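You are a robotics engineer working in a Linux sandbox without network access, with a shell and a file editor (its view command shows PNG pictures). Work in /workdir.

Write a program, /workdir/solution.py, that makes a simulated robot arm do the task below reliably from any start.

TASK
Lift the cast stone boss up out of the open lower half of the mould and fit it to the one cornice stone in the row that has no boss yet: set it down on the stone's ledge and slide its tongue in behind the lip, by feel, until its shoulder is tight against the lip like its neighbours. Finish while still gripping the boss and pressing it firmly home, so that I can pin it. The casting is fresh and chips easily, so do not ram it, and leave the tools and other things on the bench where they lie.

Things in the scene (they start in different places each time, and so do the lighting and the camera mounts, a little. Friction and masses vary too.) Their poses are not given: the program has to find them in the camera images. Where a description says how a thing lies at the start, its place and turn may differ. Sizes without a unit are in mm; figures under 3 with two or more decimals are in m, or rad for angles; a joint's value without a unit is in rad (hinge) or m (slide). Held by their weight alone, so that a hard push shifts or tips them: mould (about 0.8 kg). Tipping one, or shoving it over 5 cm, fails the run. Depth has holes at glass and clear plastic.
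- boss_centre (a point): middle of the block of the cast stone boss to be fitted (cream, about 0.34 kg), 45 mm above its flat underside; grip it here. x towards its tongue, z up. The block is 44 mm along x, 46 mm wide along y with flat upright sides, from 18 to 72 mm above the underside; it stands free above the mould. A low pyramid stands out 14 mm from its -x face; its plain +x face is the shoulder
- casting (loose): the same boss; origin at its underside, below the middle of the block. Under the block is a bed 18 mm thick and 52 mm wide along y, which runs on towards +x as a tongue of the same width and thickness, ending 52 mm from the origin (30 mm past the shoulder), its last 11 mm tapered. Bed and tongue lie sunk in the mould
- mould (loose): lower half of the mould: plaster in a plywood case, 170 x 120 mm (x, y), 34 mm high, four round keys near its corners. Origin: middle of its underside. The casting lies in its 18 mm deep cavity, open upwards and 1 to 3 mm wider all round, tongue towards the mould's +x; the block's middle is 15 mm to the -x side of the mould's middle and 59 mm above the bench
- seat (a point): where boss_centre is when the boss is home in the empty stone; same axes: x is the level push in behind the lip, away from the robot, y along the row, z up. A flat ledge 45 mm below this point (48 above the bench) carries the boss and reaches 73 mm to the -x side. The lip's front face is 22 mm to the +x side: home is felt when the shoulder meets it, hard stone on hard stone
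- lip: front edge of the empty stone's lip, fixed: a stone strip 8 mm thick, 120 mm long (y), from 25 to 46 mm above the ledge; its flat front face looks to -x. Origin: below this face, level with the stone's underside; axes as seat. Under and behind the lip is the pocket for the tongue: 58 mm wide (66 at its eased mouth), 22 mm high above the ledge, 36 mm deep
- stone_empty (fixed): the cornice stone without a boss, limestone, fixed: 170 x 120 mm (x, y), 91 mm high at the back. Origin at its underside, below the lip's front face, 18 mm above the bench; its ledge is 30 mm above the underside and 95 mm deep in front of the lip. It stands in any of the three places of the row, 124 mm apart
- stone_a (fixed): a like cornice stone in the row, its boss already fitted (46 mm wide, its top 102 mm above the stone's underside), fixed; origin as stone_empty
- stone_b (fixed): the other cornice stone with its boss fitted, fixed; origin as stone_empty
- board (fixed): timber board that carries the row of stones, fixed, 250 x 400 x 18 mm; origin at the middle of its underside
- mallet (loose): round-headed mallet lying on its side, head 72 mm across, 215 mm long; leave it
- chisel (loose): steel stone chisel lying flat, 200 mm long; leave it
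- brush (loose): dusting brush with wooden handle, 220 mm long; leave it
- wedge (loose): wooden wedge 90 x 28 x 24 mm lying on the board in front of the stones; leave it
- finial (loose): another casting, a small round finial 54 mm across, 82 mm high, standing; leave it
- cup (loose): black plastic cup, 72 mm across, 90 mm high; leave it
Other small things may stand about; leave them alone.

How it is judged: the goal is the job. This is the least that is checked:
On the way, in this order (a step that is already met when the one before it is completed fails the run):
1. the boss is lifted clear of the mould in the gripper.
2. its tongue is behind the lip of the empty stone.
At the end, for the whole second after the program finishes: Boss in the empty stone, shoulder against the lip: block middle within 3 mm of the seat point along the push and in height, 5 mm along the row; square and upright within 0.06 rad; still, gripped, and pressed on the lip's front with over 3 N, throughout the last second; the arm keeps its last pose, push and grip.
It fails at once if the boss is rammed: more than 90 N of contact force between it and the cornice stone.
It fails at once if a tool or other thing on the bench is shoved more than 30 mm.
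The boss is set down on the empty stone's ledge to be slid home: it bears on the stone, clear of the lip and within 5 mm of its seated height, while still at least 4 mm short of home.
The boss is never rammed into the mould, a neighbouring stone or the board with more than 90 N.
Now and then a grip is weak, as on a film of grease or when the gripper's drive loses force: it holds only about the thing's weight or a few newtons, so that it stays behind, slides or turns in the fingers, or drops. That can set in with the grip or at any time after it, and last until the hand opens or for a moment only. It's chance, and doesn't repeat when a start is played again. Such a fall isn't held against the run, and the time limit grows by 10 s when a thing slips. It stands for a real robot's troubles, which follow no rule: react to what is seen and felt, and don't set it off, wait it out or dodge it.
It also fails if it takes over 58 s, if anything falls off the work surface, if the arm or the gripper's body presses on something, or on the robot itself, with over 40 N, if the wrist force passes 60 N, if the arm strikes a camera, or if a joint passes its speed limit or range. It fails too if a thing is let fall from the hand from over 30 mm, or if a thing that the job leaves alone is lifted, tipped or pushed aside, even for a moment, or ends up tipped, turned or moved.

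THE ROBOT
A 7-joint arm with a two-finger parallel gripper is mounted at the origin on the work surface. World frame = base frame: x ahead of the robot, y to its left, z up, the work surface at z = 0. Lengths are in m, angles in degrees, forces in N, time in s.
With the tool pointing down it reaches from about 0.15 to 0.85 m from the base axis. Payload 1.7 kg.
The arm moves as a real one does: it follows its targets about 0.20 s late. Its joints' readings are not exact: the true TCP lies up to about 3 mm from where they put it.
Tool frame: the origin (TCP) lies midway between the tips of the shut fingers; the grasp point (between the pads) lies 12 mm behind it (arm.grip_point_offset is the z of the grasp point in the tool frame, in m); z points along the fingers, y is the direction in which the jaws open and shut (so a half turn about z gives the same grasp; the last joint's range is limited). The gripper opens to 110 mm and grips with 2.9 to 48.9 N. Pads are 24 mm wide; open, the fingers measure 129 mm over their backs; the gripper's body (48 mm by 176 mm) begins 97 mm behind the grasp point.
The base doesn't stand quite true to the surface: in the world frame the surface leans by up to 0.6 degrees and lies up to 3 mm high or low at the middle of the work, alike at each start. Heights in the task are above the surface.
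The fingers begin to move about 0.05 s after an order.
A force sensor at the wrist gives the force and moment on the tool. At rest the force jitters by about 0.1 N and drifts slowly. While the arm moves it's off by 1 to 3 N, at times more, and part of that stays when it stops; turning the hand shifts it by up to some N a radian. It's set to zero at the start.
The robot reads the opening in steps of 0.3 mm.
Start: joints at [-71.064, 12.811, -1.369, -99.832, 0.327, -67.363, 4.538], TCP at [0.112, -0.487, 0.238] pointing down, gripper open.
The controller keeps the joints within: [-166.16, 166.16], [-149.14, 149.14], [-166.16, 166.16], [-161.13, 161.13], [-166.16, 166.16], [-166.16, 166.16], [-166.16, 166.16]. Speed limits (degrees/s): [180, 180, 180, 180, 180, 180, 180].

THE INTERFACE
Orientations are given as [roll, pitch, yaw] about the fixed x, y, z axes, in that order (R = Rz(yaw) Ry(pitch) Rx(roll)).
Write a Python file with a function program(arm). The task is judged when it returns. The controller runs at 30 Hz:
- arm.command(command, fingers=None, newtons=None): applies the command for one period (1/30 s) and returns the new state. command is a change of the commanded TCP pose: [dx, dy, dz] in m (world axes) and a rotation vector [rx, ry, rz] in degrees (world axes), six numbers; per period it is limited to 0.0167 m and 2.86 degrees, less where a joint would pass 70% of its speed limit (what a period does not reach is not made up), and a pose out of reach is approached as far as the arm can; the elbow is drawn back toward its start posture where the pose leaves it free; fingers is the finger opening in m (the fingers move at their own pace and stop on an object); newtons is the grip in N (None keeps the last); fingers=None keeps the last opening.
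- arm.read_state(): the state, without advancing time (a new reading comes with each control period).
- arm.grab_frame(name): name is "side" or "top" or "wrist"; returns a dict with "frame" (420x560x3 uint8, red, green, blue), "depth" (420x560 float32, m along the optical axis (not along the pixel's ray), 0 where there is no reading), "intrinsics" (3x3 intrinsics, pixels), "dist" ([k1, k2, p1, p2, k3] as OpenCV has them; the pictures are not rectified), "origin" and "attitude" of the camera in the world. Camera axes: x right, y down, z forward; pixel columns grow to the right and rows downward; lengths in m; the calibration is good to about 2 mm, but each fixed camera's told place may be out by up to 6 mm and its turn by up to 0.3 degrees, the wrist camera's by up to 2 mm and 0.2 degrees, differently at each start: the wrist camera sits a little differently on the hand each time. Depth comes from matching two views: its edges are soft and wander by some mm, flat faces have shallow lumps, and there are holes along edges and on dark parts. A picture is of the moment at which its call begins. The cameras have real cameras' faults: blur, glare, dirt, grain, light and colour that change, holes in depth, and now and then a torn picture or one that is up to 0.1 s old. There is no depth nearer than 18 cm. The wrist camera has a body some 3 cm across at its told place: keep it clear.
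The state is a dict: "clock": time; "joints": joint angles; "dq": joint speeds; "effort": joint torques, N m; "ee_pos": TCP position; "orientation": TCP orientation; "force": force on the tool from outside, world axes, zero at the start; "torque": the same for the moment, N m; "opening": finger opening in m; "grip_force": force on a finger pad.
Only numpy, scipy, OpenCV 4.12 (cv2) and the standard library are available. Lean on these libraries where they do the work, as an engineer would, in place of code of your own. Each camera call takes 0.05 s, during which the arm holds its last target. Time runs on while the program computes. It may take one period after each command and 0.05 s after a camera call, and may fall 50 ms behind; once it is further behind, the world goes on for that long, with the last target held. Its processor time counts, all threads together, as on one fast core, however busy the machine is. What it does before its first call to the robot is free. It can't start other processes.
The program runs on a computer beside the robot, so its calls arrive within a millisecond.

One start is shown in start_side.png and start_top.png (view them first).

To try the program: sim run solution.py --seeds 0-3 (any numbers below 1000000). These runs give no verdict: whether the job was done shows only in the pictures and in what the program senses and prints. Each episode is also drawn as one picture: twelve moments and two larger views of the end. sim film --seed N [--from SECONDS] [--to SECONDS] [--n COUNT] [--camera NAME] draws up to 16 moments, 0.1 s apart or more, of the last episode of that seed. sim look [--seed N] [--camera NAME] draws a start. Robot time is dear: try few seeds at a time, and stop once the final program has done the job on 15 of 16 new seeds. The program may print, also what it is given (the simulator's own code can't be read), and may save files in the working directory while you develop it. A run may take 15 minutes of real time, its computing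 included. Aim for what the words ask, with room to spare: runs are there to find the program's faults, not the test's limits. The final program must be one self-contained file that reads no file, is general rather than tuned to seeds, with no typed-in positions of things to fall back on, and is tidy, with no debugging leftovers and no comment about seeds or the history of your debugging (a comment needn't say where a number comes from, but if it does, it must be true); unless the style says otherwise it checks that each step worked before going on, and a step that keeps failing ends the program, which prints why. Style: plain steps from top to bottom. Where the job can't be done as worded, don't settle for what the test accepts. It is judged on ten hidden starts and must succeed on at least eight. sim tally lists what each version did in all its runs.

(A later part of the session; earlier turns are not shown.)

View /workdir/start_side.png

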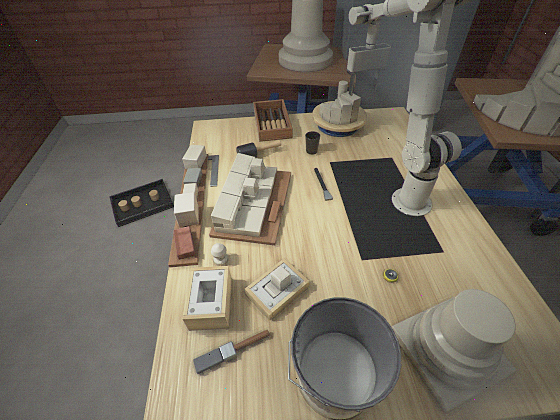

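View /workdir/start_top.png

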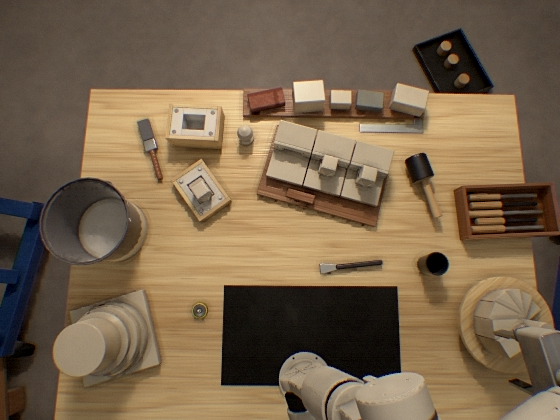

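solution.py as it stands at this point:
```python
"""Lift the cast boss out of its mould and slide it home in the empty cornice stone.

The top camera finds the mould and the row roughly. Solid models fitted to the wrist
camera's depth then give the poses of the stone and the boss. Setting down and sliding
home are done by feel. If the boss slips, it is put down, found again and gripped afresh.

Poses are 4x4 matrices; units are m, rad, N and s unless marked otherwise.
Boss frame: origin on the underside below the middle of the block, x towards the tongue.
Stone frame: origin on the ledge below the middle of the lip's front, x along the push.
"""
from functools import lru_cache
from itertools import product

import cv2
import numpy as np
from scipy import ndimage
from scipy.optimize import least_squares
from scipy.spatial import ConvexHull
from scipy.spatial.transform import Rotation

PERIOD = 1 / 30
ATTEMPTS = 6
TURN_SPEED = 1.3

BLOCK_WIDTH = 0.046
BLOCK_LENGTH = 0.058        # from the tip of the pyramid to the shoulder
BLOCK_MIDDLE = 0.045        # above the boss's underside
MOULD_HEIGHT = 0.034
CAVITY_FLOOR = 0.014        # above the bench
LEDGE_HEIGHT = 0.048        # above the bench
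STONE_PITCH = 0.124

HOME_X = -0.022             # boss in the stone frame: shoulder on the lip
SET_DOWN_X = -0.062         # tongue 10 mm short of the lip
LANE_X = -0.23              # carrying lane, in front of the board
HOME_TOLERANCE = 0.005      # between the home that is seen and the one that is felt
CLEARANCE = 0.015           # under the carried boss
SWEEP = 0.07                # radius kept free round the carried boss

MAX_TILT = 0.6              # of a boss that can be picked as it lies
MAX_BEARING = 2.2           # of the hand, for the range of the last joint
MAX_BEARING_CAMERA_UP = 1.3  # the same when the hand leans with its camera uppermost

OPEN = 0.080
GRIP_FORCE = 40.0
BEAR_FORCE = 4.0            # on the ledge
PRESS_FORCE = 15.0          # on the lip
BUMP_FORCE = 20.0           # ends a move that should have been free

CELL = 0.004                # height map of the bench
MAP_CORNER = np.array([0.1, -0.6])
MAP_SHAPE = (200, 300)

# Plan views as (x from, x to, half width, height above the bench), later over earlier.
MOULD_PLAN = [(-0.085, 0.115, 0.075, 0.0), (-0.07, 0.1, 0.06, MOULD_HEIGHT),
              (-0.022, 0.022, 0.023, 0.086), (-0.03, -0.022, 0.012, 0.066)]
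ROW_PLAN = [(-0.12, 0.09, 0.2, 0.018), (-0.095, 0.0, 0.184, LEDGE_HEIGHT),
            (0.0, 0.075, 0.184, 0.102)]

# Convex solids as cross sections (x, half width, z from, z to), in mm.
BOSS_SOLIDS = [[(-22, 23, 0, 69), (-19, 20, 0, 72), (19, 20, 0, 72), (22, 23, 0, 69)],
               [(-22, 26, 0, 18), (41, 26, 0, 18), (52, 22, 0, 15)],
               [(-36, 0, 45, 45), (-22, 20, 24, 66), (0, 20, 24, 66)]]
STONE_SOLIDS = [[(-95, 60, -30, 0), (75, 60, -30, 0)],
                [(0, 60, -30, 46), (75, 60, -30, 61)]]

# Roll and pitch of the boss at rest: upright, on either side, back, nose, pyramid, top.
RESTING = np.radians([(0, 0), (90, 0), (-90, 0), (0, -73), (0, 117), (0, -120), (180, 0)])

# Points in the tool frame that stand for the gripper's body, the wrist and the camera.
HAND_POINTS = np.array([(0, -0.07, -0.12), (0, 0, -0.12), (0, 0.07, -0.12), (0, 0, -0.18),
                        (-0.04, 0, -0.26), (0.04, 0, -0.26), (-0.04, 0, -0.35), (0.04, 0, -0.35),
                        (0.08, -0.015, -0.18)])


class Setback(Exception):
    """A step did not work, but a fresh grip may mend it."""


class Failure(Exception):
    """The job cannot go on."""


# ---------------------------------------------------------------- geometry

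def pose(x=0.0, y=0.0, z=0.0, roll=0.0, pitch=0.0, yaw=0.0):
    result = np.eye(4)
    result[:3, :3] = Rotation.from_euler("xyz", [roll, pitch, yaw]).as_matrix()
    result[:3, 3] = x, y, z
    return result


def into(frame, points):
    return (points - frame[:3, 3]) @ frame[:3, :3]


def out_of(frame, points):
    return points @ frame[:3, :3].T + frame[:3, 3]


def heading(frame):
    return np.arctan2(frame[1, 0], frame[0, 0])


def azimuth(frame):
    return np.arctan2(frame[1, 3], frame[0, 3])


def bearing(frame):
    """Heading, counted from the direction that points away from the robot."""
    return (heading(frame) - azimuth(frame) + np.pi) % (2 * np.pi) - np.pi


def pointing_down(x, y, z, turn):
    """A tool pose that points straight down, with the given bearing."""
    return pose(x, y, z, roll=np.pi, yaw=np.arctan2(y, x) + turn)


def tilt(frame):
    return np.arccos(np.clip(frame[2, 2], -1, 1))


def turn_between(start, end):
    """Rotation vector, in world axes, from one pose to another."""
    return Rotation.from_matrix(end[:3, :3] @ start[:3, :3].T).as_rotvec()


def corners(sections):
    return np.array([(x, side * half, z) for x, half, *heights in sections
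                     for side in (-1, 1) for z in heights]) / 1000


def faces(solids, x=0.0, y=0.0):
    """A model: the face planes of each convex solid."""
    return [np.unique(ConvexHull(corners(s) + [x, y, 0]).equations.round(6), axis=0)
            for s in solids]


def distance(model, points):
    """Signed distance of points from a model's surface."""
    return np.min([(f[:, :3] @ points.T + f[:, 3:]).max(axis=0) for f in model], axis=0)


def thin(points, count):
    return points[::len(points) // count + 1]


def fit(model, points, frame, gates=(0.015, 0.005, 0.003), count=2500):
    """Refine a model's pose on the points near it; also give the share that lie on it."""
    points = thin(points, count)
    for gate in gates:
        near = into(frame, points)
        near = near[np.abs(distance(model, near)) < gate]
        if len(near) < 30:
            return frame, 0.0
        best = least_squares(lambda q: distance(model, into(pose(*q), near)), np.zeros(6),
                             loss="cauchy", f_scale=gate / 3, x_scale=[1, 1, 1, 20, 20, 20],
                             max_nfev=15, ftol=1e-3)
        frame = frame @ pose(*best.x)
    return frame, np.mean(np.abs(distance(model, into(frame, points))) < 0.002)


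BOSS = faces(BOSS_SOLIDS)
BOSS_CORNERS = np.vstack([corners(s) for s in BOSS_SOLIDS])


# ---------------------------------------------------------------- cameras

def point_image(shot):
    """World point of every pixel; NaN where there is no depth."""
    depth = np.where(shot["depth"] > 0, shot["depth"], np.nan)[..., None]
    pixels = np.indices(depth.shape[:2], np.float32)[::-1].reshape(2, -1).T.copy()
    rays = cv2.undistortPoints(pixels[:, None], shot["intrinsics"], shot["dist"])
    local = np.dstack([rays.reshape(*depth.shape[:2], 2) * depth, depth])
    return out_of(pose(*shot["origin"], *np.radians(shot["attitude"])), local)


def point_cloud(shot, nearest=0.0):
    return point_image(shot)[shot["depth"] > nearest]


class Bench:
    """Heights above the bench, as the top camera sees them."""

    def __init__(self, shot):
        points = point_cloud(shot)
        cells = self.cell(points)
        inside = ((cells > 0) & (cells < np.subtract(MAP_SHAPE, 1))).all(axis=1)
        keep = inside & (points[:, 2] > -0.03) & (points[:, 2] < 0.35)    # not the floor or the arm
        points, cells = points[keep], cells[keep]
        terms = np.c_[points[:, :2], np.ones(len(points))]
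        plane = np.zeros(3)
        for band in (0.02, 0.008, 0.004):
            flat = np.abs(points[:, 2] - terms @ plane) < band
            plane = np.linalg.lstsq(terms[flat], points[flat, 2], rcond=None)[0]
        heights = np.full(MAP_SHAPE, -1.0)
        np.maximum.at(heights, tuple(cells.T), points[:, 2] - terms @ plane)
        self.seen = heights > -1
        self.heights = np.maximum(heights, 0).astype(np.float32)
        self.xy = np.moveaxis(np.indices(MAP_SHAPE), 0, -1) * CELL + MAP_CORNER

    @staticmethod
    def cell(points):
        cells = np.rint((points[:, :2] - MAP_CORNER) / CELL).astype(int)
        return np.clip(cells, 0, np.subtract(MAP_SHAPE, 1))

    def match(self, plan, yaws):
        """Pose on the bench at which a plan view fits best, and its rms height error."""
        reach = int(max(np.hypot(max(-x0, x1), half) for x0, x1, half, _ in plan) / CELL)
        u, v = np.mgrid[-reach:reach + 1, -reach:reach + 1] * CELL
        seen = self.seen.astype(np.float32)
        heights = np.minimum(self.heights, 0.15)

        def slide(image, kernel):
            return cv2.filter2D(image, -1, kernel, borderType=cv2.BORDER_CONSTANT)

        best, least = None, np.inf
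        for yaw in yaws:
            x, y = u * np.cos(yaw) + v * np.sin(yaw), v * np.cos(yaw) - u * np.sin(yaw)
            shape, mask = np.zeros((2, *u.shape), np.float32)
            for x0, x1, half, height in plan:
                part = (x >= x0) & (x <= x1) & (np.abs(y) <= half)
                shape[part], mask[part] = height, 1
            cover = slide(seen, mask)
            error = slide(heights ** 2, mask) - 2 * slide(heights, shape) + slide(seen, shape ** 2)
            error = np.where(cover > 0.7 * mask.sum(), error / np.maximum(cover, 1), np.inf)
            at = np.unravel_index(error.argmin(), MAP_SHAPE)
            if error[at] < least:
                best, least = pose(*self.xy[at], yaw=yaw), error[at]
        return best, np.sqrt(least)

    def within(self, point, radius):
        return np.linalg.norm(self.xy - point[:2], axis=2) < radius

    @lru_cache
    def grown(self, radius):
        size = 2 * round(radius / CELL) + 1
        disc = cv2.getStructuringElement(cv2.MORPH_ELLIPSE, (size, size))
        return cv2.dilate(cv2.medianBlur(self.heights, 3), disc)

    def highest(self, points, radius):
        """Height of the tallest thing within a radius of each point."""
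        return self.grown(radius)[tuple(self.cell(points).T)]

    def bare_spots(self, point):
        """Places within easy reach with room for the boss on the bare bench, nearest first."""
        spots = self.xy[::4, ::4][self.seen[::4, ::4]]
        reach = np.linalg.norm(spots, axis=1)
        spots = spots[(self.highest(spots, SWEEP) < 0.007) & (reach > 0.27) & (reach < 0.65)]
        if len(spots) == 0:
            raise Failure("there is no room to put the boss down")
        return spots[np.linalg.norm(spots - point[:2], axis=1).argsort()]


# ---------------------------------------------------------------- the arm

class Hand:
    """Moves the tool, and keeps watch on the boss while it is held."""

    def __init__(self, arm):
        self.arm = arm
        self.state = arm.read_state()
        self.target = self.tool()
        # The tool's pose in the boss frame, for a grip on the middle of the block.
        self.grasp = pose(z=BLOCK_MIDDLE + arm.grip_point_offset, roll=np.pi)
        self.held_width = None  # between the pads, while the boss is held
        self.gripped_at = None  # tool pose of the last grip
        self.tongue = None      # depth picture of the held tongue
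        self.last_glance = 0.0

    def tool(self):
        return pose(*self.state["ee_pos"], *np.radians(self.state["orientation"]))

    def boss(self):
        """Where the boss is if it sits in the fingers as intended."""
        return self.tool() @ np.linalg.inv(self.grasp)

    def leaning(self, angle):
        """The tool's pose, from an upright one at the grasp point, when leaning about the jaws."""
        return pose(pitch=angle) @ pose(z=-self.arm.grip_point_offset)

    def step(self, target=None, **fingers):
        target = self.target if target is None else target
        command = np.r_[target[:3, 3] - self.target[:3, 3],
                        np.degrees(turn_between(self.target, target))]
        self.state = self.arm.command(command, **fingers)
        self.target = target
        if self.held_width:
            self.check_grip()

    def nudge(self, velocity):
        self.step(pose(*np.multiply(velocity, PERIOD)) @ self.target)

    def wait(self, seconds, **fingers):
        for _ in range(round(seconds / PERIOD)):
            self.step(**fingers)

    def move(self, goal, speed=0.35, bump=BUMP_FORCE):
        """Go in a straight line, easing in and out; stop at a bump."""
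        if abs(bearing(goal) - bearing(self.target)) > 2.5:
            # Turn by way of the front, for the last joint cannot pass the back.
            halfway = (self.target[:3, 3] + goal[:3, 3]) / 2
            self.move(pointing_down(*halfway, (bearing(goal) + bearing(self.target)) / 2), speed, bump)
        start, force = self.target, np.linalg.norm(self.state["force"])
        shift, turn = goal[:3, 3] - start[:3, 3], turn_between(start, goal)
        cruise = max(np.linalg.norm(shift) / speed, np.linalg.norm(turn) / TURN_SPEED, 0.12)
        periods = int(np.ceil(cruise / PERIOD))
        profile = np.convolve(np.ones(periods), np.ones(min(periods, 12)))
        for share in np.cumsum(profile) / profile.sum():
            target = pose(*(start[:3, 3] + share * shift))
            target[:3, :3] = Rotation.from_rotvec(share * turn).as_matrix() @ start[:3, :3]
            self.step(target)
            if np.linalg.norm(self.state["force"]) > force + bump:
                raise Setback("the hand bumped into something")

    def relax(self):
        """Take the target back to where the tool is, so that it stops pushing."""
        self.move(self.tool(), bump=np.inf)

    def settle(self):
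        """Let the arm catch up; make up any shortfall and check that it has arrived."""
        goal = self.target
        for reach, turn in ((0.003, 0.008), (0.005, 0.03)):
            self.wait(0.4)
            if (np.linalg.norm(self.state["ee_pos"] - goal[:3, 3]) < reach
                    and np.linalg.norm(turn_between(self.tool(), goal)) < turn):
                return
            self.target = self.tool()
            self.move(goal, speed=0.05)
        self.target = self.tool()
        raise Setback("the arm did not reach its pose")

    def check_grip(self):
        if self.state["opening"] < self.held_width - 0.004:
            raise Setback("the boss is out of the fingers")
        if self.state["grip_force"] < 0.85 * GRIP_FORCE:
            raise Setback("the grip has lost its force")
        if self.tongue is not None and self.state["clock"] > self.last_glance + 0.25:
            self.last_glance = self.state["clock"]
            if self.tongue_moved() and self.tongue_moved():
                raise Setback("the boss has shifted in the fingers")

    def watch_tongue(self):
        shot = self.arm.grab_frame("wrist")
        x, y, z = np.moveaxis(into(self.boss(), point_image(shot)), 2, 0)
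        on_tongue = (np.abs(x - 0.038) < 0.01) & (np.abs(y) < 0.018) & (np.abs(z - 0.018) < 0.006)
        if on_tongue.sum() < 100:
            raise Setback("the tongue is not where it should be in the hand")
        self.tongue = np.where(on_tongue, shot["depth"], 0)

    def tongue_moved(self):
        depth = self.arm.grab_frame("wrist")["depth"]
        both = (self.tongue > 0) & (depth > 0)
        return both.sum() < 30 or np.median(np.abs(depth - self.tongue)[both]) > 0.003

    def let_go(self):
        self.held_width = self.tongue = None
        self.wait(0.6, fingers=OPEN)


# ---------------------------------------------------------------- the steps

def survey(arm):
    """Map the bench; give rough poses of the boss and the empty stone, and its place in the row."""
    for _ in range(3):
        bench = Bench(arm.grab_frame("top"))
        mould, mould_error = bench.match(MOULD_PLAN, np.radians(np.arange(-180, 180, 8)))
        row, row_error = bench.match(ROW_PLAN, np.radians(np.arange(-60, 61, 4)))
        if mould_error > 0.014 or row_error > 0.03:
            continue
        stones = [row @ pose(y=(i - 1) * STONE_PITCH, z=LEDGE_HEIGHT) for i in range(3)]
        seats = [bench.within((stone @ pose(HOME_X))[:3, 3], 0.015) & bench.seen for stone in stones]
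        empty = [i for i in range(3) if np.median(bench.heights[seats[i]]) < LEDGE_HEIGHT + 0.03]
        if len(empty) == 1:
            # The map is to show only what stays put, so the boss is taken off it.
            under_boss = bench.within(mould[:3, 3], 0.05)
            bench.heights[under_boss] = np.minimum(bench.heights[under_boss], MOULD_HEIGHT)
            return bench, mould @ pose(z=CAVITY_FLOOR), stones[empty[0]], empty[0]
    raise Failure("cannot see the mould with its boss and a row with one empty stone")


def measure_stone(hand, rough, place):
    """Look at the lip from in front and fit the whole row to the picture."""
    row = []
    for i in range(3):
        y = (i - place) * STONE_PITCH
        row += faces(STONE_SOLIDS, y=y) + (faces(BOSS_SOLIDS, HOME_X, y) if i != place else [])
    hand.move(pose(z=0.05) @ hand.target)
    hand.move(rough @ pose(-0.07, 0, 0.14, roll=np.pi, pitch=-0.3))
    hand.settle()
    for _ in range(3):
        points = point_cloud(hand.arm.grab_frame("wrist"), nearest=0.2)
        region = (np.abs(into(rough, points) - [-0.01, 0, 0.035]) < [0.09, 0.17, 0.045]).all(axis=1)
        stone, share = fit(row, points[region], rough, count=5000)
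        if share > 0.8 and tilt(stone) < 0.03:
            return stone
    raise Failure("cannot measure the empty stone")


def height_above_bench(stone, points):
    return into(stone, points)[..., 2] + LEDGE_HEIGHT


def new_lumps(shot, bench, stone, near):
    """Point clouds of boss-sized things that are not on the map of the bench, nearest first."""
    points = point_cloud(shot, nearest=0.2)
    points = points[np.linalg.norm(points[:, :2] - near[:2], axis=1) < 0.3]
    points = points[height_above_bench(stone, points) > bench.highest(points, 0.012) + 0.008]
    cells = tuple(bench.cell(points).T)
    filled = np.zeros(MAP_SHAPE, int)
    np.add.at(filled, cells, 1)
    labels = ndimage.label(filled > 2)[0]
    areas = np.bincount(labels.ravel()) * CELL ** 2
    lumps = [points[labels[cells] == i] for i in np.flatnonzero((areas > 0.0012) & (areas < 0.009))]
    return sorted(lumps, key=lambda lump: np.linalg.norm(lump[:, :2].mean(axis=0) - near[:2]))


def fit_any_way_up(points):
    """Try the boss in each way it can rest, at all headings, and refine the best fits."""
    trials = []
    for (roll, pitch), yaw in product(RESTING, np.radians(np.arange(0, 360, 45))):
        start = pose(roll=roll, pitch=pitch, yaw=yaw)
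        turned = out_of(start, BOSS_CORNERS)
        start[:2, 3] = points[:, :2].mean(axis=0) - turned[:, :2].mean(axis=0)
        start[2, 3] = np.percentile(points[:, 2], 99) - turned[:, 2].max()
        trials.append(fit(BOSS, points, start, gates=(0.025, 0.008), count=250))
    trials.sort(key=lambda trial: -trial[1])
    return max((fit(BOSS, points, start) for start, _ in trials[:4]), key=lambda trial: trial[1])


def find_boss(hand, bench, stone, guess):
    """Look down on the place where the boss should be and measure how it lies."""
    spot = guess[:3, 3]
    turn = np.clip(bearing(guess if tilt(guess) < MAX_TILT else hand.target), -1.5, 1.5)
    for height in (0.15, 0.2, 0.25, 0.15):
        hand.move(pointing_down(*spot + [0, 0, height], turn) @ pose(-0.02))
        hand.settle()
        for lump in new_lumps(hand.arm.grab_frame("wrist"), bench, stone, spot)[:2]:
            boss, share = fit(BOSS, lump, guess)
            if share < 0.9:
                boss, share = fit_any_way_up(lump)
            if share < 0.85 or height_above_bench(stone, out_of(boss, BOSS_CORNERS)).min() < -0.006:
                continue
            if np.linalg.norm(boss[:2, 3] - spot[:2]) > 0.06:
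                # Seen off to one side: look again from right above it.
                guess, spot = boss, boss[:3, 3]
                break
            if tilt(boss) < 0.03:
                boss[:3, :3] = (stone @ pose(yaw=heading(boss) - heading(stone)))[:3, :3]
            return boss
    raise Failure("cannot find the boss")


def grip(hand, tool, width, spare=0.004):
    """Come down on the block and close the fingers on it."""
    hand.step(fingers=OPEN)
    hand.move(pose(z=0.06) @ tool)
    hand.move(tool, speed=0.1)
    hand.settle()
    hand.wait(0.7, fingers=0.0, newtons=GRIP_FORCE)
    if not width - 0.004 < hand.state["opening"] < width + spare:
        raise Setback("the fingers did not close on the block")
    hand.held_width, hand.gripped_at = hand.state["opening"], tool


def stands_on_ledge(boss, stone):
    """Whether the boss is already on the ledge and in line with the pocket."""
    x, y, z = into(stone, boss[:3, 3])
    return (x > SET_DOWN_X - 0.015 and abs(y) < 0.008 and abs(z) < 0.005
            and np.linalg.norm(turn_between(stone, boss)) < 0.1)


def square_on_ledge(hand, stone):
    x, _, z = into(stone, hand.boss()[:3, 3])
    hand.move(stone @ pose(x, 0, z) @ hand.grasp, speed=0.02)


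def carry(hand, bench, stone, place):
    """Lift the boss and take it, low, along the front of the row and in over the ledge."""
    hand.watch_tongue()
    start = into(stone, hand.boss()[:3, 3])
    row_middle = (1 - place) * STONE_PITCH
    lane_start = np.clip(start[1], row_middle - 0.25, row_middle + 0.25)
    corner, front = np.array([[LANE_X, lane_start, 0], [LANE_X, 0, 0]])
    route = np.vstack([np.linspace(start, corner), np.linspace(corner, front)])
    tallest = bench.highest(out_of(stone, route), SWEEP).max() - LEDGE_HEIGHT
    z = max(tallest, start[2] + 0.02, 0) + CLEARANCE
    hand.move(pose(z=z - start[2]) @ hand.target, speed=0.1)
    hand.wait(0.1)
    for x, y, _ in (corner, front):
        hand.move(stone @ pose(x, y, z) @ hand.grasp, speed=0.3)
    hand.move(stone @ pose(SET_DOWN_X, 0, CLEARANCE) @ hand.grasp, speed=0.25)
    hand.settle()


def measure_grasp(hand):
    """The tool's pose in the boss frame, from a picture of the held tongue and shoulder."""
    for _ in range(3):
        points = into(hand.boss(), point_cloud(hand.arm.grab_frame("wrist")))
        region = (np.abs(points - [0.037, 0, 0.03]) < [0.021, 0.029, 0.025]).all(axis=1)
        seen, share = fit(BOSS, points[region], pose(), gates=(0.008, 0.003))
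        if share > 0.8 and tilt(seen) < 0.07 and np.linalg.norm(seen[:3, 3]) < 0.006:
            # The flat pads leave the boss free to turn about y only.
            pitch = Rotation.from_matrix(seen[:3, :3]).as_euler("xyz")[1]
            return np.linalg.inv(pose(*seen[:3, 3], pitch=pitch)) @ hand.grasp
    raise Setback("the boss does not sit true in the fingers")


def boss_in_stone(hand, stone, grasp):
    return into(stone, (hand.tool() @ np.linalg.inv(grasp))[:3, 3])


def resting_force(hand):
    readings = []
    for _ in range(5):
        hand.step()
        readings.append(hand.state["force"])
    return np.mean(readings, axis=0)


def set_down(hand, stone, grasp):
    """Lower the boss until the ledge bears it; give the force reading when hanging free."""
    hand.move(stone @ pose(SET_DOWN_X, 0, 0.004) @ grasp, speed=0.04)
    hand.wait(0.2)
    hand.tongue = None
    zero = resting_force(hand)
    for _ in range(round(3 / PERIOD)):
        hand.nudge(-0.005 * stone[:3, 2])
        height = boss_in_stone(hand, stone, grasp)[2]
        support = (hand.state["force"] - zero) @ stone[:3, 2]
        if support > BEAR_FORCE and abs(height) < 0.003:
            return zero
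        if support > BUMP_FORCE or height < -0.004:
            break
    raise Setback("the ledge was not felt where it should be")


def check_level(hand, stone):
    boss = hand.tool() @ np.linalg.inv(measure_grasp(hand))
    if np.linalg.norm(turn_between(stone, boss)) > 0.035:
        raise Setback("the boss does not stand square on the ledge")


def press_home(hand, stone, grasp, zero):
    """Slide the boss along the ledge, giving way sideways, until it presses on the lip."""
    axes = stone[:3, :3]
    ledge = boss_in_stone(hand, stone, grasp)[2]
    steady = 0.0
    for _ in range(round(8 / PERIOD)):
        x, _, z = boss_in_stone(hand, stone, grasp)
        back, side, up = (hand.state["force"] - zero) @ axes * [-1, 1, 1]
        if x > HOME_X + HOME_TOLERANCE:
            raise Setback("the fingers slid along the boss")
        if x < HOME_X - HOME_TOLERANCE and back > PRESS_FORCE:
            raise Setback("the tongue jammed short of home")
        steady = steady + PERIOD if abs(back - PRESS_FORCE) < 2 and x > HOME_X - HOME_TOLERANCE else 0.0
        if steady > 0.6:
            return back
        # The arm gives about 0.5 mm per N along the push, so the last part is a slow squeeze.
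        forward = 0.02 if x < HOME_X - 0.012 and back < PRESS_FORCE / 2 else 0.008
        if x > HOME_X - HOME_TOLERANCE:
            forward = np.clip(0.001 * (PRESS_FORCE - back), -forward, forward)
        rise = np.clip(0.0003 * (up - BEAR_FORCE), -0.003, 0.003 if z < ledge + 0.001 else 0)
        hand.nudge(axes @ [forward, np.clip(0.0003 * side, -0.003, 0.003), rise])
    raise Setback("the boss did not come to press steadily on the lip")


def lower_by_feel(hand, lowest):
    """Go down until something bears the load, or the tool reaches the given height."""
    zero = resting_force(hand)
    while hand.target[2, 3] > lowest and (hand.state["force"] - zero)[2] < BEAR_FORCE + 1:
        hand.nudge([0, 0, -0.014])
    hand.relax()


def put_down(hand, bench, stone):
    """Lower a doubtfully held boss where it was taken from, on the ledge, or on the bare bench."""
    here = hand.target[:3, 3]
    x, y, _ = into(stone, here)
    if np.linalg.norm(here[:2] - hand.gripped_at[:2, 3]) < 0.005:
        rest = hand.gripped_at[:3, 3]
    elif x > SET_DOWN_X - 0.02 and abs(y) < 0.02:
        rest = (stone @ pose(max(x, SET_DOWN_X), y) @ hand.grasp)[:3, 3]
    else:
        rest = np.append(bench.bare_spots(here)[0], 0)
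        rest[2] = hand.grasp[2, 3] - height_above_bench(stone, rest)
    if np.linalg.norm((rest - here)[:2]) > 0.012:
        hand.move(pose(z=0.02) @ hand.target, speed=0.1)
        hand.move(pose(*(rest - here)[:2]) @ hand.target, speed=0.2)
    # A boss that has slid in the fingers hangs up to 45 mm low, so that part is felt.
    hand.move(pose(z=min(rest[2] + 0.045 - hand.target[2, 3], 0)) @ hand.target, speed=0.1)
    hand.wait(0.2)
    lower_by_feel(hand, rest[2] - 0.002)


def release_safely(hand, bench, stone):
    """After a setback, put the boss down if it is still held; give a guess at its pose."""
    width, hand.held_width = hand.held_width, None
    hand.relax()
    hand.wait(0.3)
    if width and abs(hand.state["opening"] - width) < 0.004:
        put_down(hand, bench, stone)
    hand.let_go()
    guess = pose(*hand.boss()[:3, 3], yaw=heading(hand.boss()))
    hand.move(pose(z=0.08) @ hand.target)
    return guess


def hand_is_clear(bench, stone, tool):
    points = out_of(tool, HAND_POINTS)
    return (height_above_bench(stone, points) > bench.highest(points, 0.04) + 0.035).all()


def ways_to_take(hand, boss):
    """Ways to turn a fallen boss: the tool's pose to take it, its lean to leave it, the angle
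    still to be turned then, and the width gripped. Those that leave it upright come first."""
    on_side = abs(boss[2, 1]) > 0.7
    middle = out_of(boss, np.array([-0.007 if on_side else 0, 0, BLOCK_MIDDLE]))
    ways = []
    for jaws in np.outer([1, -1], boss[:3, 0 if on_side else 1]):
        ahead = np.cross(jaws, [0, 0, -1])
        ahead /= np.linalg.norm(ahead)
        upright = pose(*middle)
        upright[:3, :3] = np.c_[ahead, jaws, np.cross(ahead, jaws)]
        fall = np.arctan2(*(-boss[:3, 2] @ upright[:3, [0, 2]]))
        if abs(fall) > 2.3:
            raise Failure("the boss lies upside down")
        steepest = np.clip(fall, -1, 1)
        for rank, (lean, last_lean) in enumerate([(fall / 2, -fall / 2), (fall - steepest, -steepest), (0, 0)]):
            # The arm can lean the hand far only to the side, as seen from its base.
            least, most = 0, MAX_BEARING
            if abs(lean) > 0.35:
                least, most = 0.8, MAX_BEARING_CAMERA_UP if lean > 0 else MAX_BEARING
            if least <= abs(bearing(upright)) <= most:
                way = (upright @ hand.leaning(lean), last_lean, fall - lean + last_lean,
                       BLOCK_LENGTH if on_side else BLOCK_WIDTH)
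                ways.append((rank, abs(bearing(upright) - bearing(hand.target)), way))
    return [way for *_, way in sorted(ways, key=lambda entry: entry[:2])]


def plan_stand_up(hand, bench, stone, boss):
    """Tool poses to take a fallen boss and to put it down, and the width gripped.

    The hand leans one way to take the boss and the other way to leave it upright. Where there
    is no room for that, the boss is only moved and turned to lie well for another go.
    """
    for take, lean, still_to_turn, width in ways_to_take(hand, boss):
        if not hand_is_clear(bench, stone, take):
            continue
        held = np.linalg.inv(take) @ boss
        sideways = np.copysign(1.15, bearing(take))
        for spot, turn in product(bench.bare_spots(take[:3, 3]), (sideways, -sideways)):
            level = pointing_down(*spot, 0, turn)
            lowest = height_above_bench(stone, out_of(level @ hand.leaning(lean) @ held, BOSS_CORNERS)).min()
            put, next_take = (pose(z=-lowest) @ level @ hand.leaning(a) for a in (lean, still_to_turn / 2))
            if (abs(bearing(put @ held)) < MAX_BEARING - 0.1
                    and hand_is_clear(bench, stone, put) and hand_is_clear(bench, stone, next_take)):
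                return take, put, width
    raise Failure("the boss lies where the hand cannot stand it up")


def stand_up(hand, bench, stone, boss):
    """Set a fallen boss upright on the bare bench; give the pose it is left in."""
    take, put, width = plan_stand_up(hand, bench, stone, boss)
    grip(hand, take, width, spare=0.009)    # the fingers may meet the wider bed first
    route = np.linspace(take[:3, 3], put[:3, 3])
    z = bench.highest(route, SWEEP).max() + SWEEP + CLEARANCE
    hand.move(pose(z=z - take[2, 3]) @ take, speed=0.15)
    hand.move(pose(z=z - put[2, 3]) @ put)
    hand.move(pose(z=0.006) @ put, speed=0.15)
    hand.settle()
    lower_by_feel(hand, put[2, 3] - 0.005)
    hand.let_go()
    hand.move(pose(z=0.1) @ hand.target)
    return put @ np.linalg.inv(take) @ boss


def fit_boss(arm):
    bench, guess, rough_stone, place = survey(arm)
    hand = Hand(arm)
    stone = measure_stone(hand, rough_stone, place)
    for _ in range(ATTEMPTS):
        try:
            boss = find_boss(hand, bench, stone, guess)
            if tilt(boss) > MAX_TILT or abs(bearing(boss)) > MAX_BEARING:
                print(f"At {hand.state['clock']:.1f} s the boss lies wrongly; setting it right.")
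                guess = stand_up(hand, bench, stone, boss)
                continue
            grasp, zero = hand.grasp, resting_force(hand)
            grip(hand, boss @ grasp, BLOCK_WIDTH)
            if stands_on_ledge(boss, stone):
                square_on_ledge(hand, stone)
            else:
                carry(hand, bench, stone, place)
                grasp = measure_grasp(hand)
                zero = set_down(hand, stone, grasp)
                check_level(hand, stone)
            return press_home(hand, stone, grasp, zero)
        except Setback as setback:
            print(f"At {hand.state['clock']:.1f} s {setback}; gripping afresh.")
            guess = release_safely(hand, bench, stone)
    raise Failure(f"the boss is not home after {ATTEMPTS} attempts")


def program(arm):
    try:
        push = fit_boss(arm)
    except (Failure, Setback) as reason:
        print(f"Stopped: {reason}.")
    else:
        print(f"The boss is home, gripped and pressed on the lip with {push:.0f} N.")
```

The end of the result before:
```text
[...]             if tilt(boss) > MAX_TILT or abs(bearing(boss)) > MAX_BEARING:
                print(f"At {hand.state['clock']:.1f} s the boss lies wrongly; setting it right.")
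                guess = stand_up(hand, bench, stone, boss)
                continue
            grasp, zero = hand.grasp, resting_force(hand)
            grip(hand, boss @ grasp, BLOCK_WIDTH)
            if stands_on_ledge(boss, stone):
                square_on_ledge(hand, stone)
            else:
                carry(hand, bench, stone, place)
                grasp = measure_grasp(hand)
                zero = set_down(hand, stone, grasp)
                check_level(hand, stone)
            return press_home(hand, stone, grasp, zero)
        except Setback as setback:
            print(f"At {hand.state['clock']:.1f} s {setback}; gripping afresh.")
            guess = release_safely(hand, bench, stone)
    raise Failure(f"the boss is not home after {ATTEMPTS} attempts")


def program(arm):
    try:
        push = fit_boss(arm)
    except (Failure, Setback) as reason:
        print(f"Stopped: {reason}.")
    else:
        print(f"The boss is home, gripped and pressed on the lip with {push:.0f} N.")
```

```bash
cd /workdir; cat > dev/edit6.py <<'E'
s=open('solution.py').read()
def rep(a,b):
    global s
    assert s.count(a)==1,a
    s=s.replace(a,b)
rep('''def thin(points, count):
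    return points[::len(points) // count + 1]


''','')
rep("thin(points, count)","points[::len(points) // count + 1]")
hb='''def height_above_bench(stone, points):
    return into(stone, points)[..., 2] + LEDGE_HEIGHT


'''
rep(hb,''); rep('def corners(',hb+'def corners(')
rep("TURN_SPEED = 1.3\n","TURN_SPEED = 1.3            # of the hand\n")
rep("MAX_BEARING_CAMERA_UP = 1.3  #","MAX_BEARING_LEANING = 1.3   #"); rep("MAX_BEARING_CAMERA_UP if","MAX_BEARING_LEANING if")
rep('''            halfway = (self.target[:3, 3] + goal[:3, 3]) / 2
            self.move(pointing_down(*halfway, (bearing(goal) + bearing(self.target)) / 2), speed, bump)
''','''            halfway = pointing_down(*(self.target[:3, 3] + goal[:3, 3]) / 2,
                                    (bearing(goal) + bearing(self.target)) / 2)
            self.move(halfway, speed, bump)
''')
rep('''        seats = [bench.within((stone @ pose(HOME_X))[:3, 3], 0.015) & bench.seen for stone in stones]''',
'''        seats = [bench.within((s @ pose(HOME_X))[:3, 3], 0.015) & bench.seen for s in stones]''')
rep('''        if x < HOME_X - HOME_TOLERANCE and back > PRESS_FORCE:''','''        at_lip = x > HOME_X - HOME_TOLERANCE
        if not at_lip and back > PRESS_FORCE:''')
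rep("if abs(back - PRESS_FORCE) < 2 and x > HOME_X - HOME_TOLERANCE else","if at_lip and abs(back - PRESS_FORCE) < 2 else")
rep('''        if x > HOME_X - HOME_TOLERANCE:
''','''        if at_lip:
''')
rep("            return back\n","            return back, boss_in_stone(hand, stone, grasp) - [HOME_X, 0, 0]\n")
rep('''until it presses on the lip."""''','''until it presses on the lip.

    Gives the push, and the boss's offset from the home that the camera measured.
    """''')
rep('''        for rank, (lean, last_lean) in enumerate([(fall / 2, -fall / 2), (fall - steepest, -steepest), (0, 0)]):''',
'''        leans = [(fall / 2, -fall / 2), (fall - steepest, -steepest), (0, 0)]
        for rank, (lean, last_lean) in enumerate(leans):''')
rep('''            lowest = height_above_bench(stone, out_of(level @ hand.leaning(lean) @ held, BOSS_CORNERS)).min()
            put, next_take = (pose(z=-lowest) @ level @ hand.leaning(a) for a in (lean, still_to_turn / 2))
            if (abs(bearing(put @ held)) < MAX_BEARING - 0.1
                    and hand_is_clear(bench, stone, put) and hand_is_clear(bench, stone, next_take)):
''','''            outline = out_of(level @ hand.leaning(lean) @ held, BOSS_CORNERS)
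            level[2, 3] -= height_above_bench(stone, outline).min()
            put, next_take = level @ hand.leaning(lean), level @ hand.leaning(still_to_turn / 2)
            if (abs(bearing(put @ held)) < MAX_BEARING - 0.1 and hand_is_clear(bench, stone, put)
                    and hand_is_clear(bench, stone, next_take)):
''')
rep('def lower_by_feel','# ---------------------------------------------------------------- after a slip\n\ndef lower_by_feel')
rep('def fit_boss(arm):\n','# ---------------------------------------------------------------- the job\n\ndef fit_boss(arm):\n')
rep("push = fit_boss(arm)","push, offset = fit_boss(arm)")
rep('''        print(f"The boss is home, gripped and pressed on the lip with {push:.0f} N.")''',
'''        print(f"The boss is home, gripped and pressed on the lip with {push:.0f} N, "
              f"{np.round(offset * 1000, 1)} mm from the measured seat.")''')
open('solution.py','w').write(s)
E
python3 dev/edit6.py; awk 'length>100{print FNR": "length}' solution.py; python3 -m pyflakes solution.py 2>&1 | head -3; OMP_NUM_THREADS=1 python3 - <<'E'
import sys,pickle; sys.path.insert(0,'.')
from solution import *
class A:
    grip_point_offset=-.0115
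    def read_state(s): return dict(ee_pos=[.4,0,.2],orientation=[180,0,0])
d=pickle.load(open('data/run_24986.pkl','rb')); b=Bench(d['fr'][0][2]); b.heights=d['bench']
for B in (pose(.45,-.34,.026,1.63,0,-2.08),pose(.35,0,.02,0,-1.27,0)):
    t,p,w=plan_stand_up(Hand(A()),b,d['stone'],B); r=p@np.linalg.inv(t)@B; print(r[:3,3],tilt(r),w)
E
sim run solution.py --seeds 100-107
```

```text
[ 0.36827763 -0.30168488  0.02649839] 1.6299999999999997 0.058
[ 0.308       0.008      -0.00099407] 0.0 0.046
seed 100: ran (21.95 s, 0.55 s of it while the program computed)
  peaks (forces smoothed over 0.04 s; joint_speed as a share of its limit): {'wrist_N': 15.09, 'joint_speed': 0.29}
  printed:
    The boss is home, gripped and pressed on the lip with 14 N, [-0.6 -0.3 -0.2] mm from the measured seat.
seed 101: ran (21.82 s, 1.0 s of it while the program computed)
  peaks (forces smoothed over 0.04 s; joint_speed as a share of its limit): {'wrist_N': 14.95, 'joint_speed': 0.31}
  printed:
    The boss is home, gripped and pressed on the lip with 14 N, [-0.3  0.3 -0. ] mm from the measured seat.
seed 102: ran (21.74 s, 0.89 s of it while the program computed)
  peaks (forces smoothed over 0.04 s; joint_speed as a share of its limit): {'wrist_N': 15.55, 'joint_speed': 0.32}
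  printed:
    The boss is home, gripped and pressed on the lip with 14 N, [-1.4 -0.2 -1.3] mm from the measured seat.
seed 103: ran (23.39 s, 0.39 s of it while the program computed)
  peaks (forces smoothed over 0.04 s; joint_speed as a share of its limit): {'wrist_N': 14.79, 'joint_speed': 0.43}
  printed:
    The boss is home, gripped and pressed on the lip with 14 N, [ 0.  -0.1 -0.5] mm from the measured seat.
seed 104: ran (21.43 s, 0.83 s of it while the program computed)
  peaks (forces smoothed over 0.04 s; joint_speed as a share of its limit): {'wrist_N': 15.57, 'joint_speed': 0.19}
  printed:
    The boss is home, gripped and pressed on the lip with 14 N, [-0.8 -0.3 -0.8] mm from the measured seat.
seed 105: ran (22.17 s, 0.68 s of it while the program computed)
  peaks (forces smoothed over 0.04 s; joint_speed as a share of its limit): {'wrist_N': 14.72, 'joint_speed': 0.27}
  printed:
    The boss is home, gripped and pressed on the lip with 14 N, [-1.1 -0.4 -0.2] mm from the measured seat.
seed 106: ran (21.49 s, 0.51 s of it while the program computed)
  peaks (forces smoothed over 0.04 s; joint_speed as a share of its limit): {'wrist_N': 15.34, 'joint_speed': 0.31}
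  printed:
    The boss is home, gripped and pressed on the lip with 14 N, [-0.4 -0.2 -0.9] mm from the measured seat.
seed 107: ran (20.26 s, 0.36 s of it while the program computed)
  peaks (forces smoothed over 0.04 s; joint_speed as a share of its limit): {'wrist_N': 15.59, 'joint_speed': 0.22}
  printed:
    The boss is home, gripped and pressed on the lip with 14 N, [-1.2 -0.2 -0.7] mm from the measured seat.
seed 100 drawn, picture: /workdir/pics/film_47_100.png
seed 101 drawn, picture: /workdir/pics/film_47_101.png
seed 102 drawn, picture: /workdir/pics/film_47_102.png
seed 103 drawn, picture: /workdir/pics/film_47_103.png
seed 104 drawn, picture: /workdir/pics/film_47_104.png
seed 105 drawn, picture: /workdir/pics/film_47_105.png
seed 106 drawn, picture: /workdir/pics/film_47_106.png
seed 107 drawn, picture: /workdir/pics/film_47_107.png
8 run
```

```bash
cd /workdir; sim run solution.py --seeds 108-115 | grep -v drawn; python3 - <<'E'
import cv2,glob,numpy as np
ims=[]
for s in range(100,116):
    im=cv2.imread(glob.glob(f'pics/film_*_{s}.png')[0]); ims.append(cv2.resize(im[675:],None,fx=.62,fy=.62,interpolation=cv2.INTER_AREA))
for k in (0,1): cv2.imwrite(f'pics/end{k}.png',np.vstack([np.hstack(ims[8*k+i:8*k+i+2]) for i in range(0,8,2)]))
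E
sim tally solution.py
```

View /workdir/pics/end0.png

View /workdir/pics/end1.png

```text
seed 108: ran (21.15 s, 0.58 s of it while the program computed)
  peaks (forces smoothed over 0.04 s; joint_speed as a share of its limit): {'wrist_N': 14.82, 'joint_speed': 0.18}
  printed:
    The boss is home, gripped and pressed on the lip with 14 N, [-1.4 -0.1 -0.3] mm from the measured seat.
seed 109: ran (21.87 s, 0.4 s of it while the program computed)
  peaks (forces smoothed over 0.04 s; joint_speed as a share of its limit): {'wrist_N': 14.97, 'joint_speed': 0.34}
  printed:
    The boss is home, gripped and pressed on the lip with 14 N, [-0.5 -0.4 -1.1] mm from the measured seat.
seed 110: ran (20.49 s, 0.54 s of it while the program computed)
  peaks (forces smoothed over 0.04 s; joint_speed as a share of its limit): {'wrist_N': 14.57, 'joint_speed': 0.22}
  printed:
    The boss is home, gripped and pressed on the lip with 14 N, [-0.9 -0.4 -0.4] mm from the measured seat.
seed 111: ran (22.52 s, 0.44 s of it while the program computed)
  peaks (forces smoothed over 0.04 s; joint_speed as a share of its limit): {'wrist_N': 14.79, 'joint_speed': 0.26}
  printed:
    The boss is home, gripped and pressed on the lip with 14 N, [-0.1 -0.1 -1. ] mm from the measured seat.
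seed 112: ran (20.89 s, 0.47 s of it while the program computed)
  peaks (forces smoothed over 0.04 s; joint_speed as a share of its limit): {'wrist_N': 14.77, 'joint_speed': 0.19}
  printed:
    The boss is home, gripped and pressed on the lip with 14 N, [-1.2 -0.4 -0.9] mm from the measured seat.
seed 113: ran (22.55 s, 0.5 s of it while the program computed)
  peaks (forces smoothed over 0.04 s; joint_speed as a share of its limit): {'wrist_N': 14.47, 'joint_speed': 0.35}
  printed:
    The boss is home, gripped and pressed on the lip with 14 N, [-0.4 -0.4 -1.2] mm from the measured seat.
seed 114: ran (41.11 s, 0.44 s of it while the program computed)
  peaks (forces smoothed over 0.04 s; joint_speed as a share of its limit): {'wrist_N': 16.31, 'joint_speed': 0.23}
  printed:
    At 8.0 s the grip has lost its force; gripping afresh.
    At 26.2 s the fingers slid along the boss; gripping afresh.
    At 32.1 s the grip has lost its force; gripping afresh.
    The boss is home, gripped and pressed on the lip with 14 N, [-1.7 -0.7  0.2] mm from the measured seat.
seed 115: ran (20.62 s, 0.53 s of it while the program computed)
  peaks (forces smoothed over 0.04 s; joint_speed as a share of its limit): {'wrist_N': 15.16, 'joint_speed': 0.33}
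  printed:
    The boss is home, gripped and pressed on the lip with 14 N, [-1.4 -0.3 -1.4] mm from the measured seat.
8 run
version 1, dev/grab.py: 4 runs, on seeds 1-4; peak wrist force 0 N, highest fall 0 mm, largest shift of a thing to be left alone 0 mm
version 2, dev/t1.py: 3 runs, on seeds 1-3; peak wrist force 1 N, highest fall 0 mm, largest shift of a thing to be left alone 0 mm
version 3, dev/t2.py: 4 runs, on seeds 0-3; peak wrist force 54 N, highest fall 0 mm, largest shift of a thing to be left alone 0 mm
version 4, dev/h.py: 4 runs, on seeds 4-7; peak wrist force 16 N, highest fall 0 mm, largest shift of a thing to be left alone 0 mm
version 5, dev/h.py: 6 runs, on seeds 8-13; peak wrist force 17 N, highest fall 46 mm, largest shift of a thing to be left alone 6 mm
version 6, dev/h.py: 3 runs, on seeds 10-12; peak wrist force 34 N, highest fall 36 mm, largest shift of a thing to be left alone 0 mm
version 7, dev/h.py: 4 runs, on seeds 14-17; peak wrist force 19 N, highest fall 44 mm, largest shift of a thing to be left alone 0 mm
version 8, dev/h.py: 1 runs, on seeds 14; peak wrist force 23 N, highest fall 15 mm, largest shift of a thing to be left alone 0 mm
version 9, dev/h.py: 3 runs, on seeds 18-20; peak wrist force 23 N, highest fall 10 mm, largest shift of a thing to be left alone 12 mm
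version 10, dev/h.py: 4 runs, on seeds 18-21; peak wrist force 24 N, highest fall 12 mm, largest shift of a thing to be left alone 26 mm
version 11, dev/h.py: 3 runs, on seeds 20-22; peak wrist force 17 N, highest fall 8 mm, largest shift of a thing to be left alone 10 mm
version 12, solution.py as it stands: 16 runs, on seeds 100-115; peak wrist force 16 N, highest fall 0 mm, largest shift of a thing to be left alone 0 mm
```

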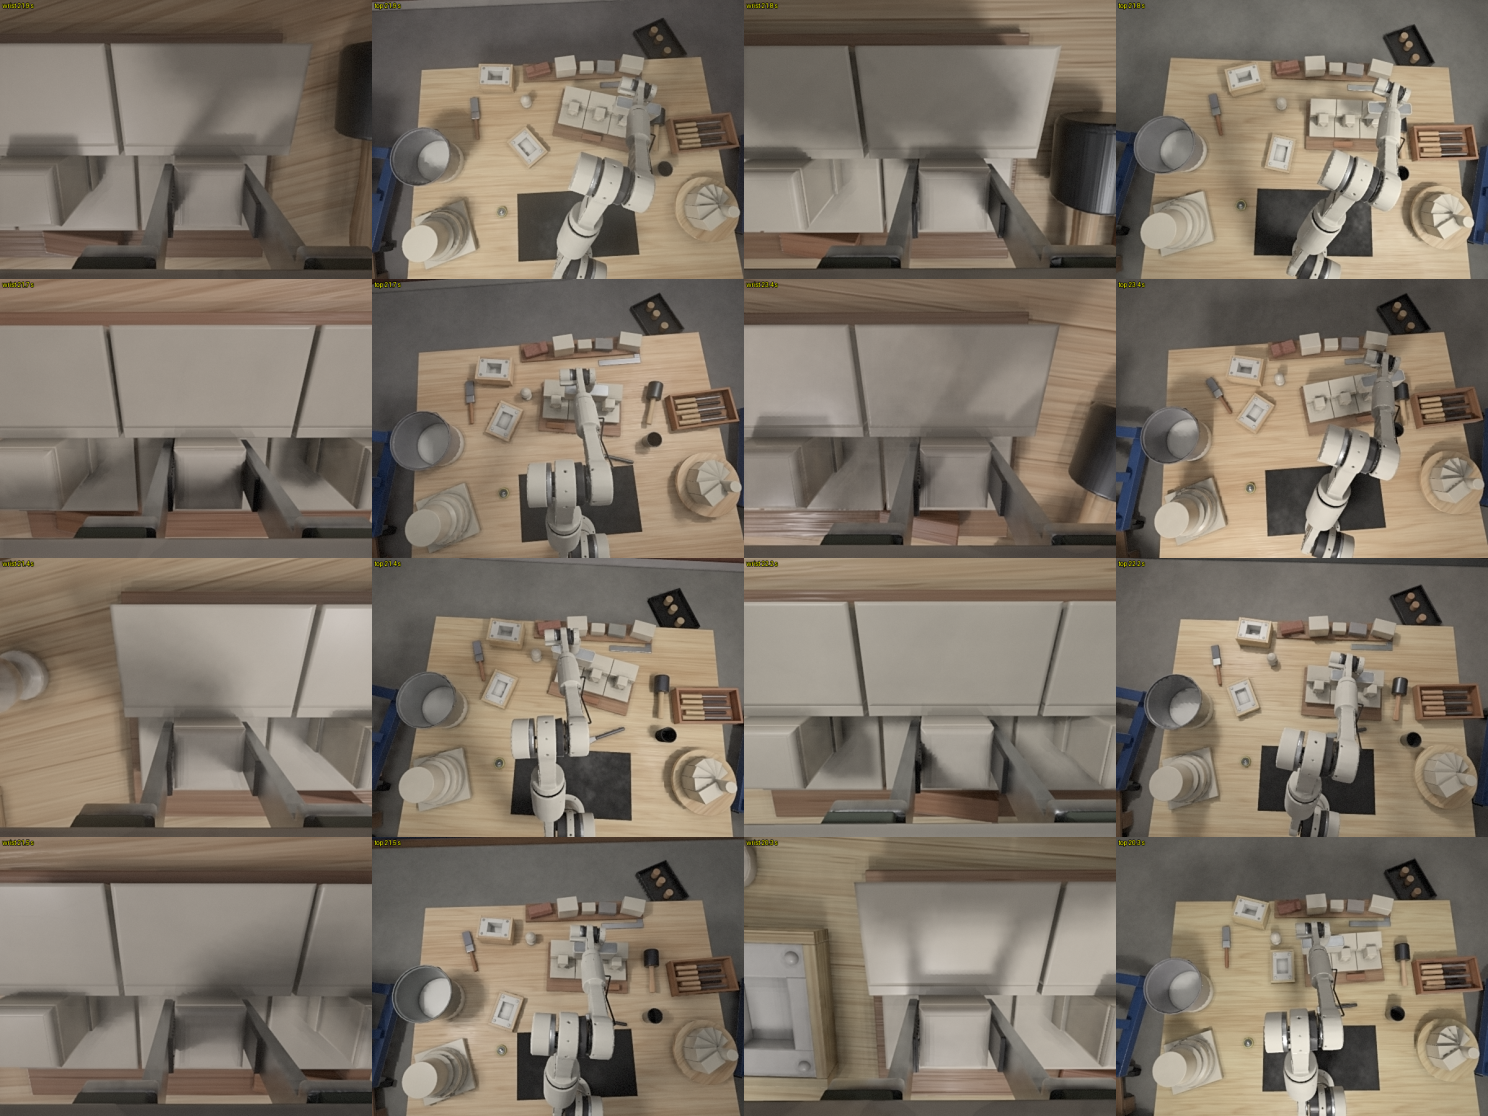

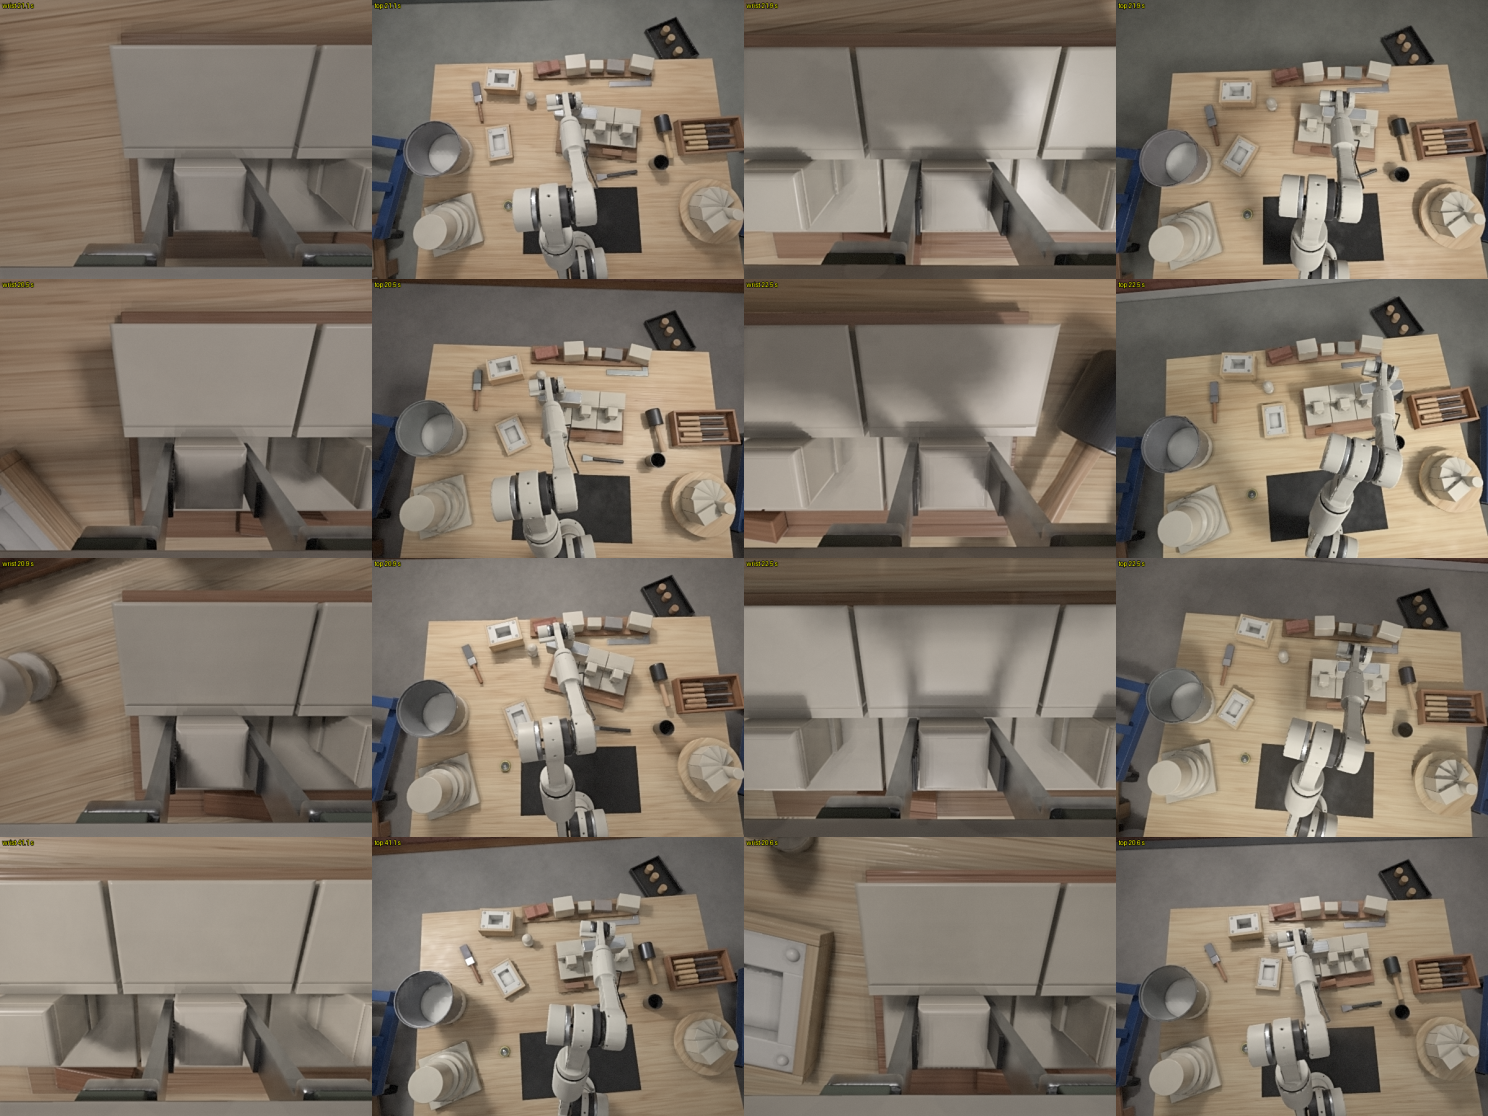

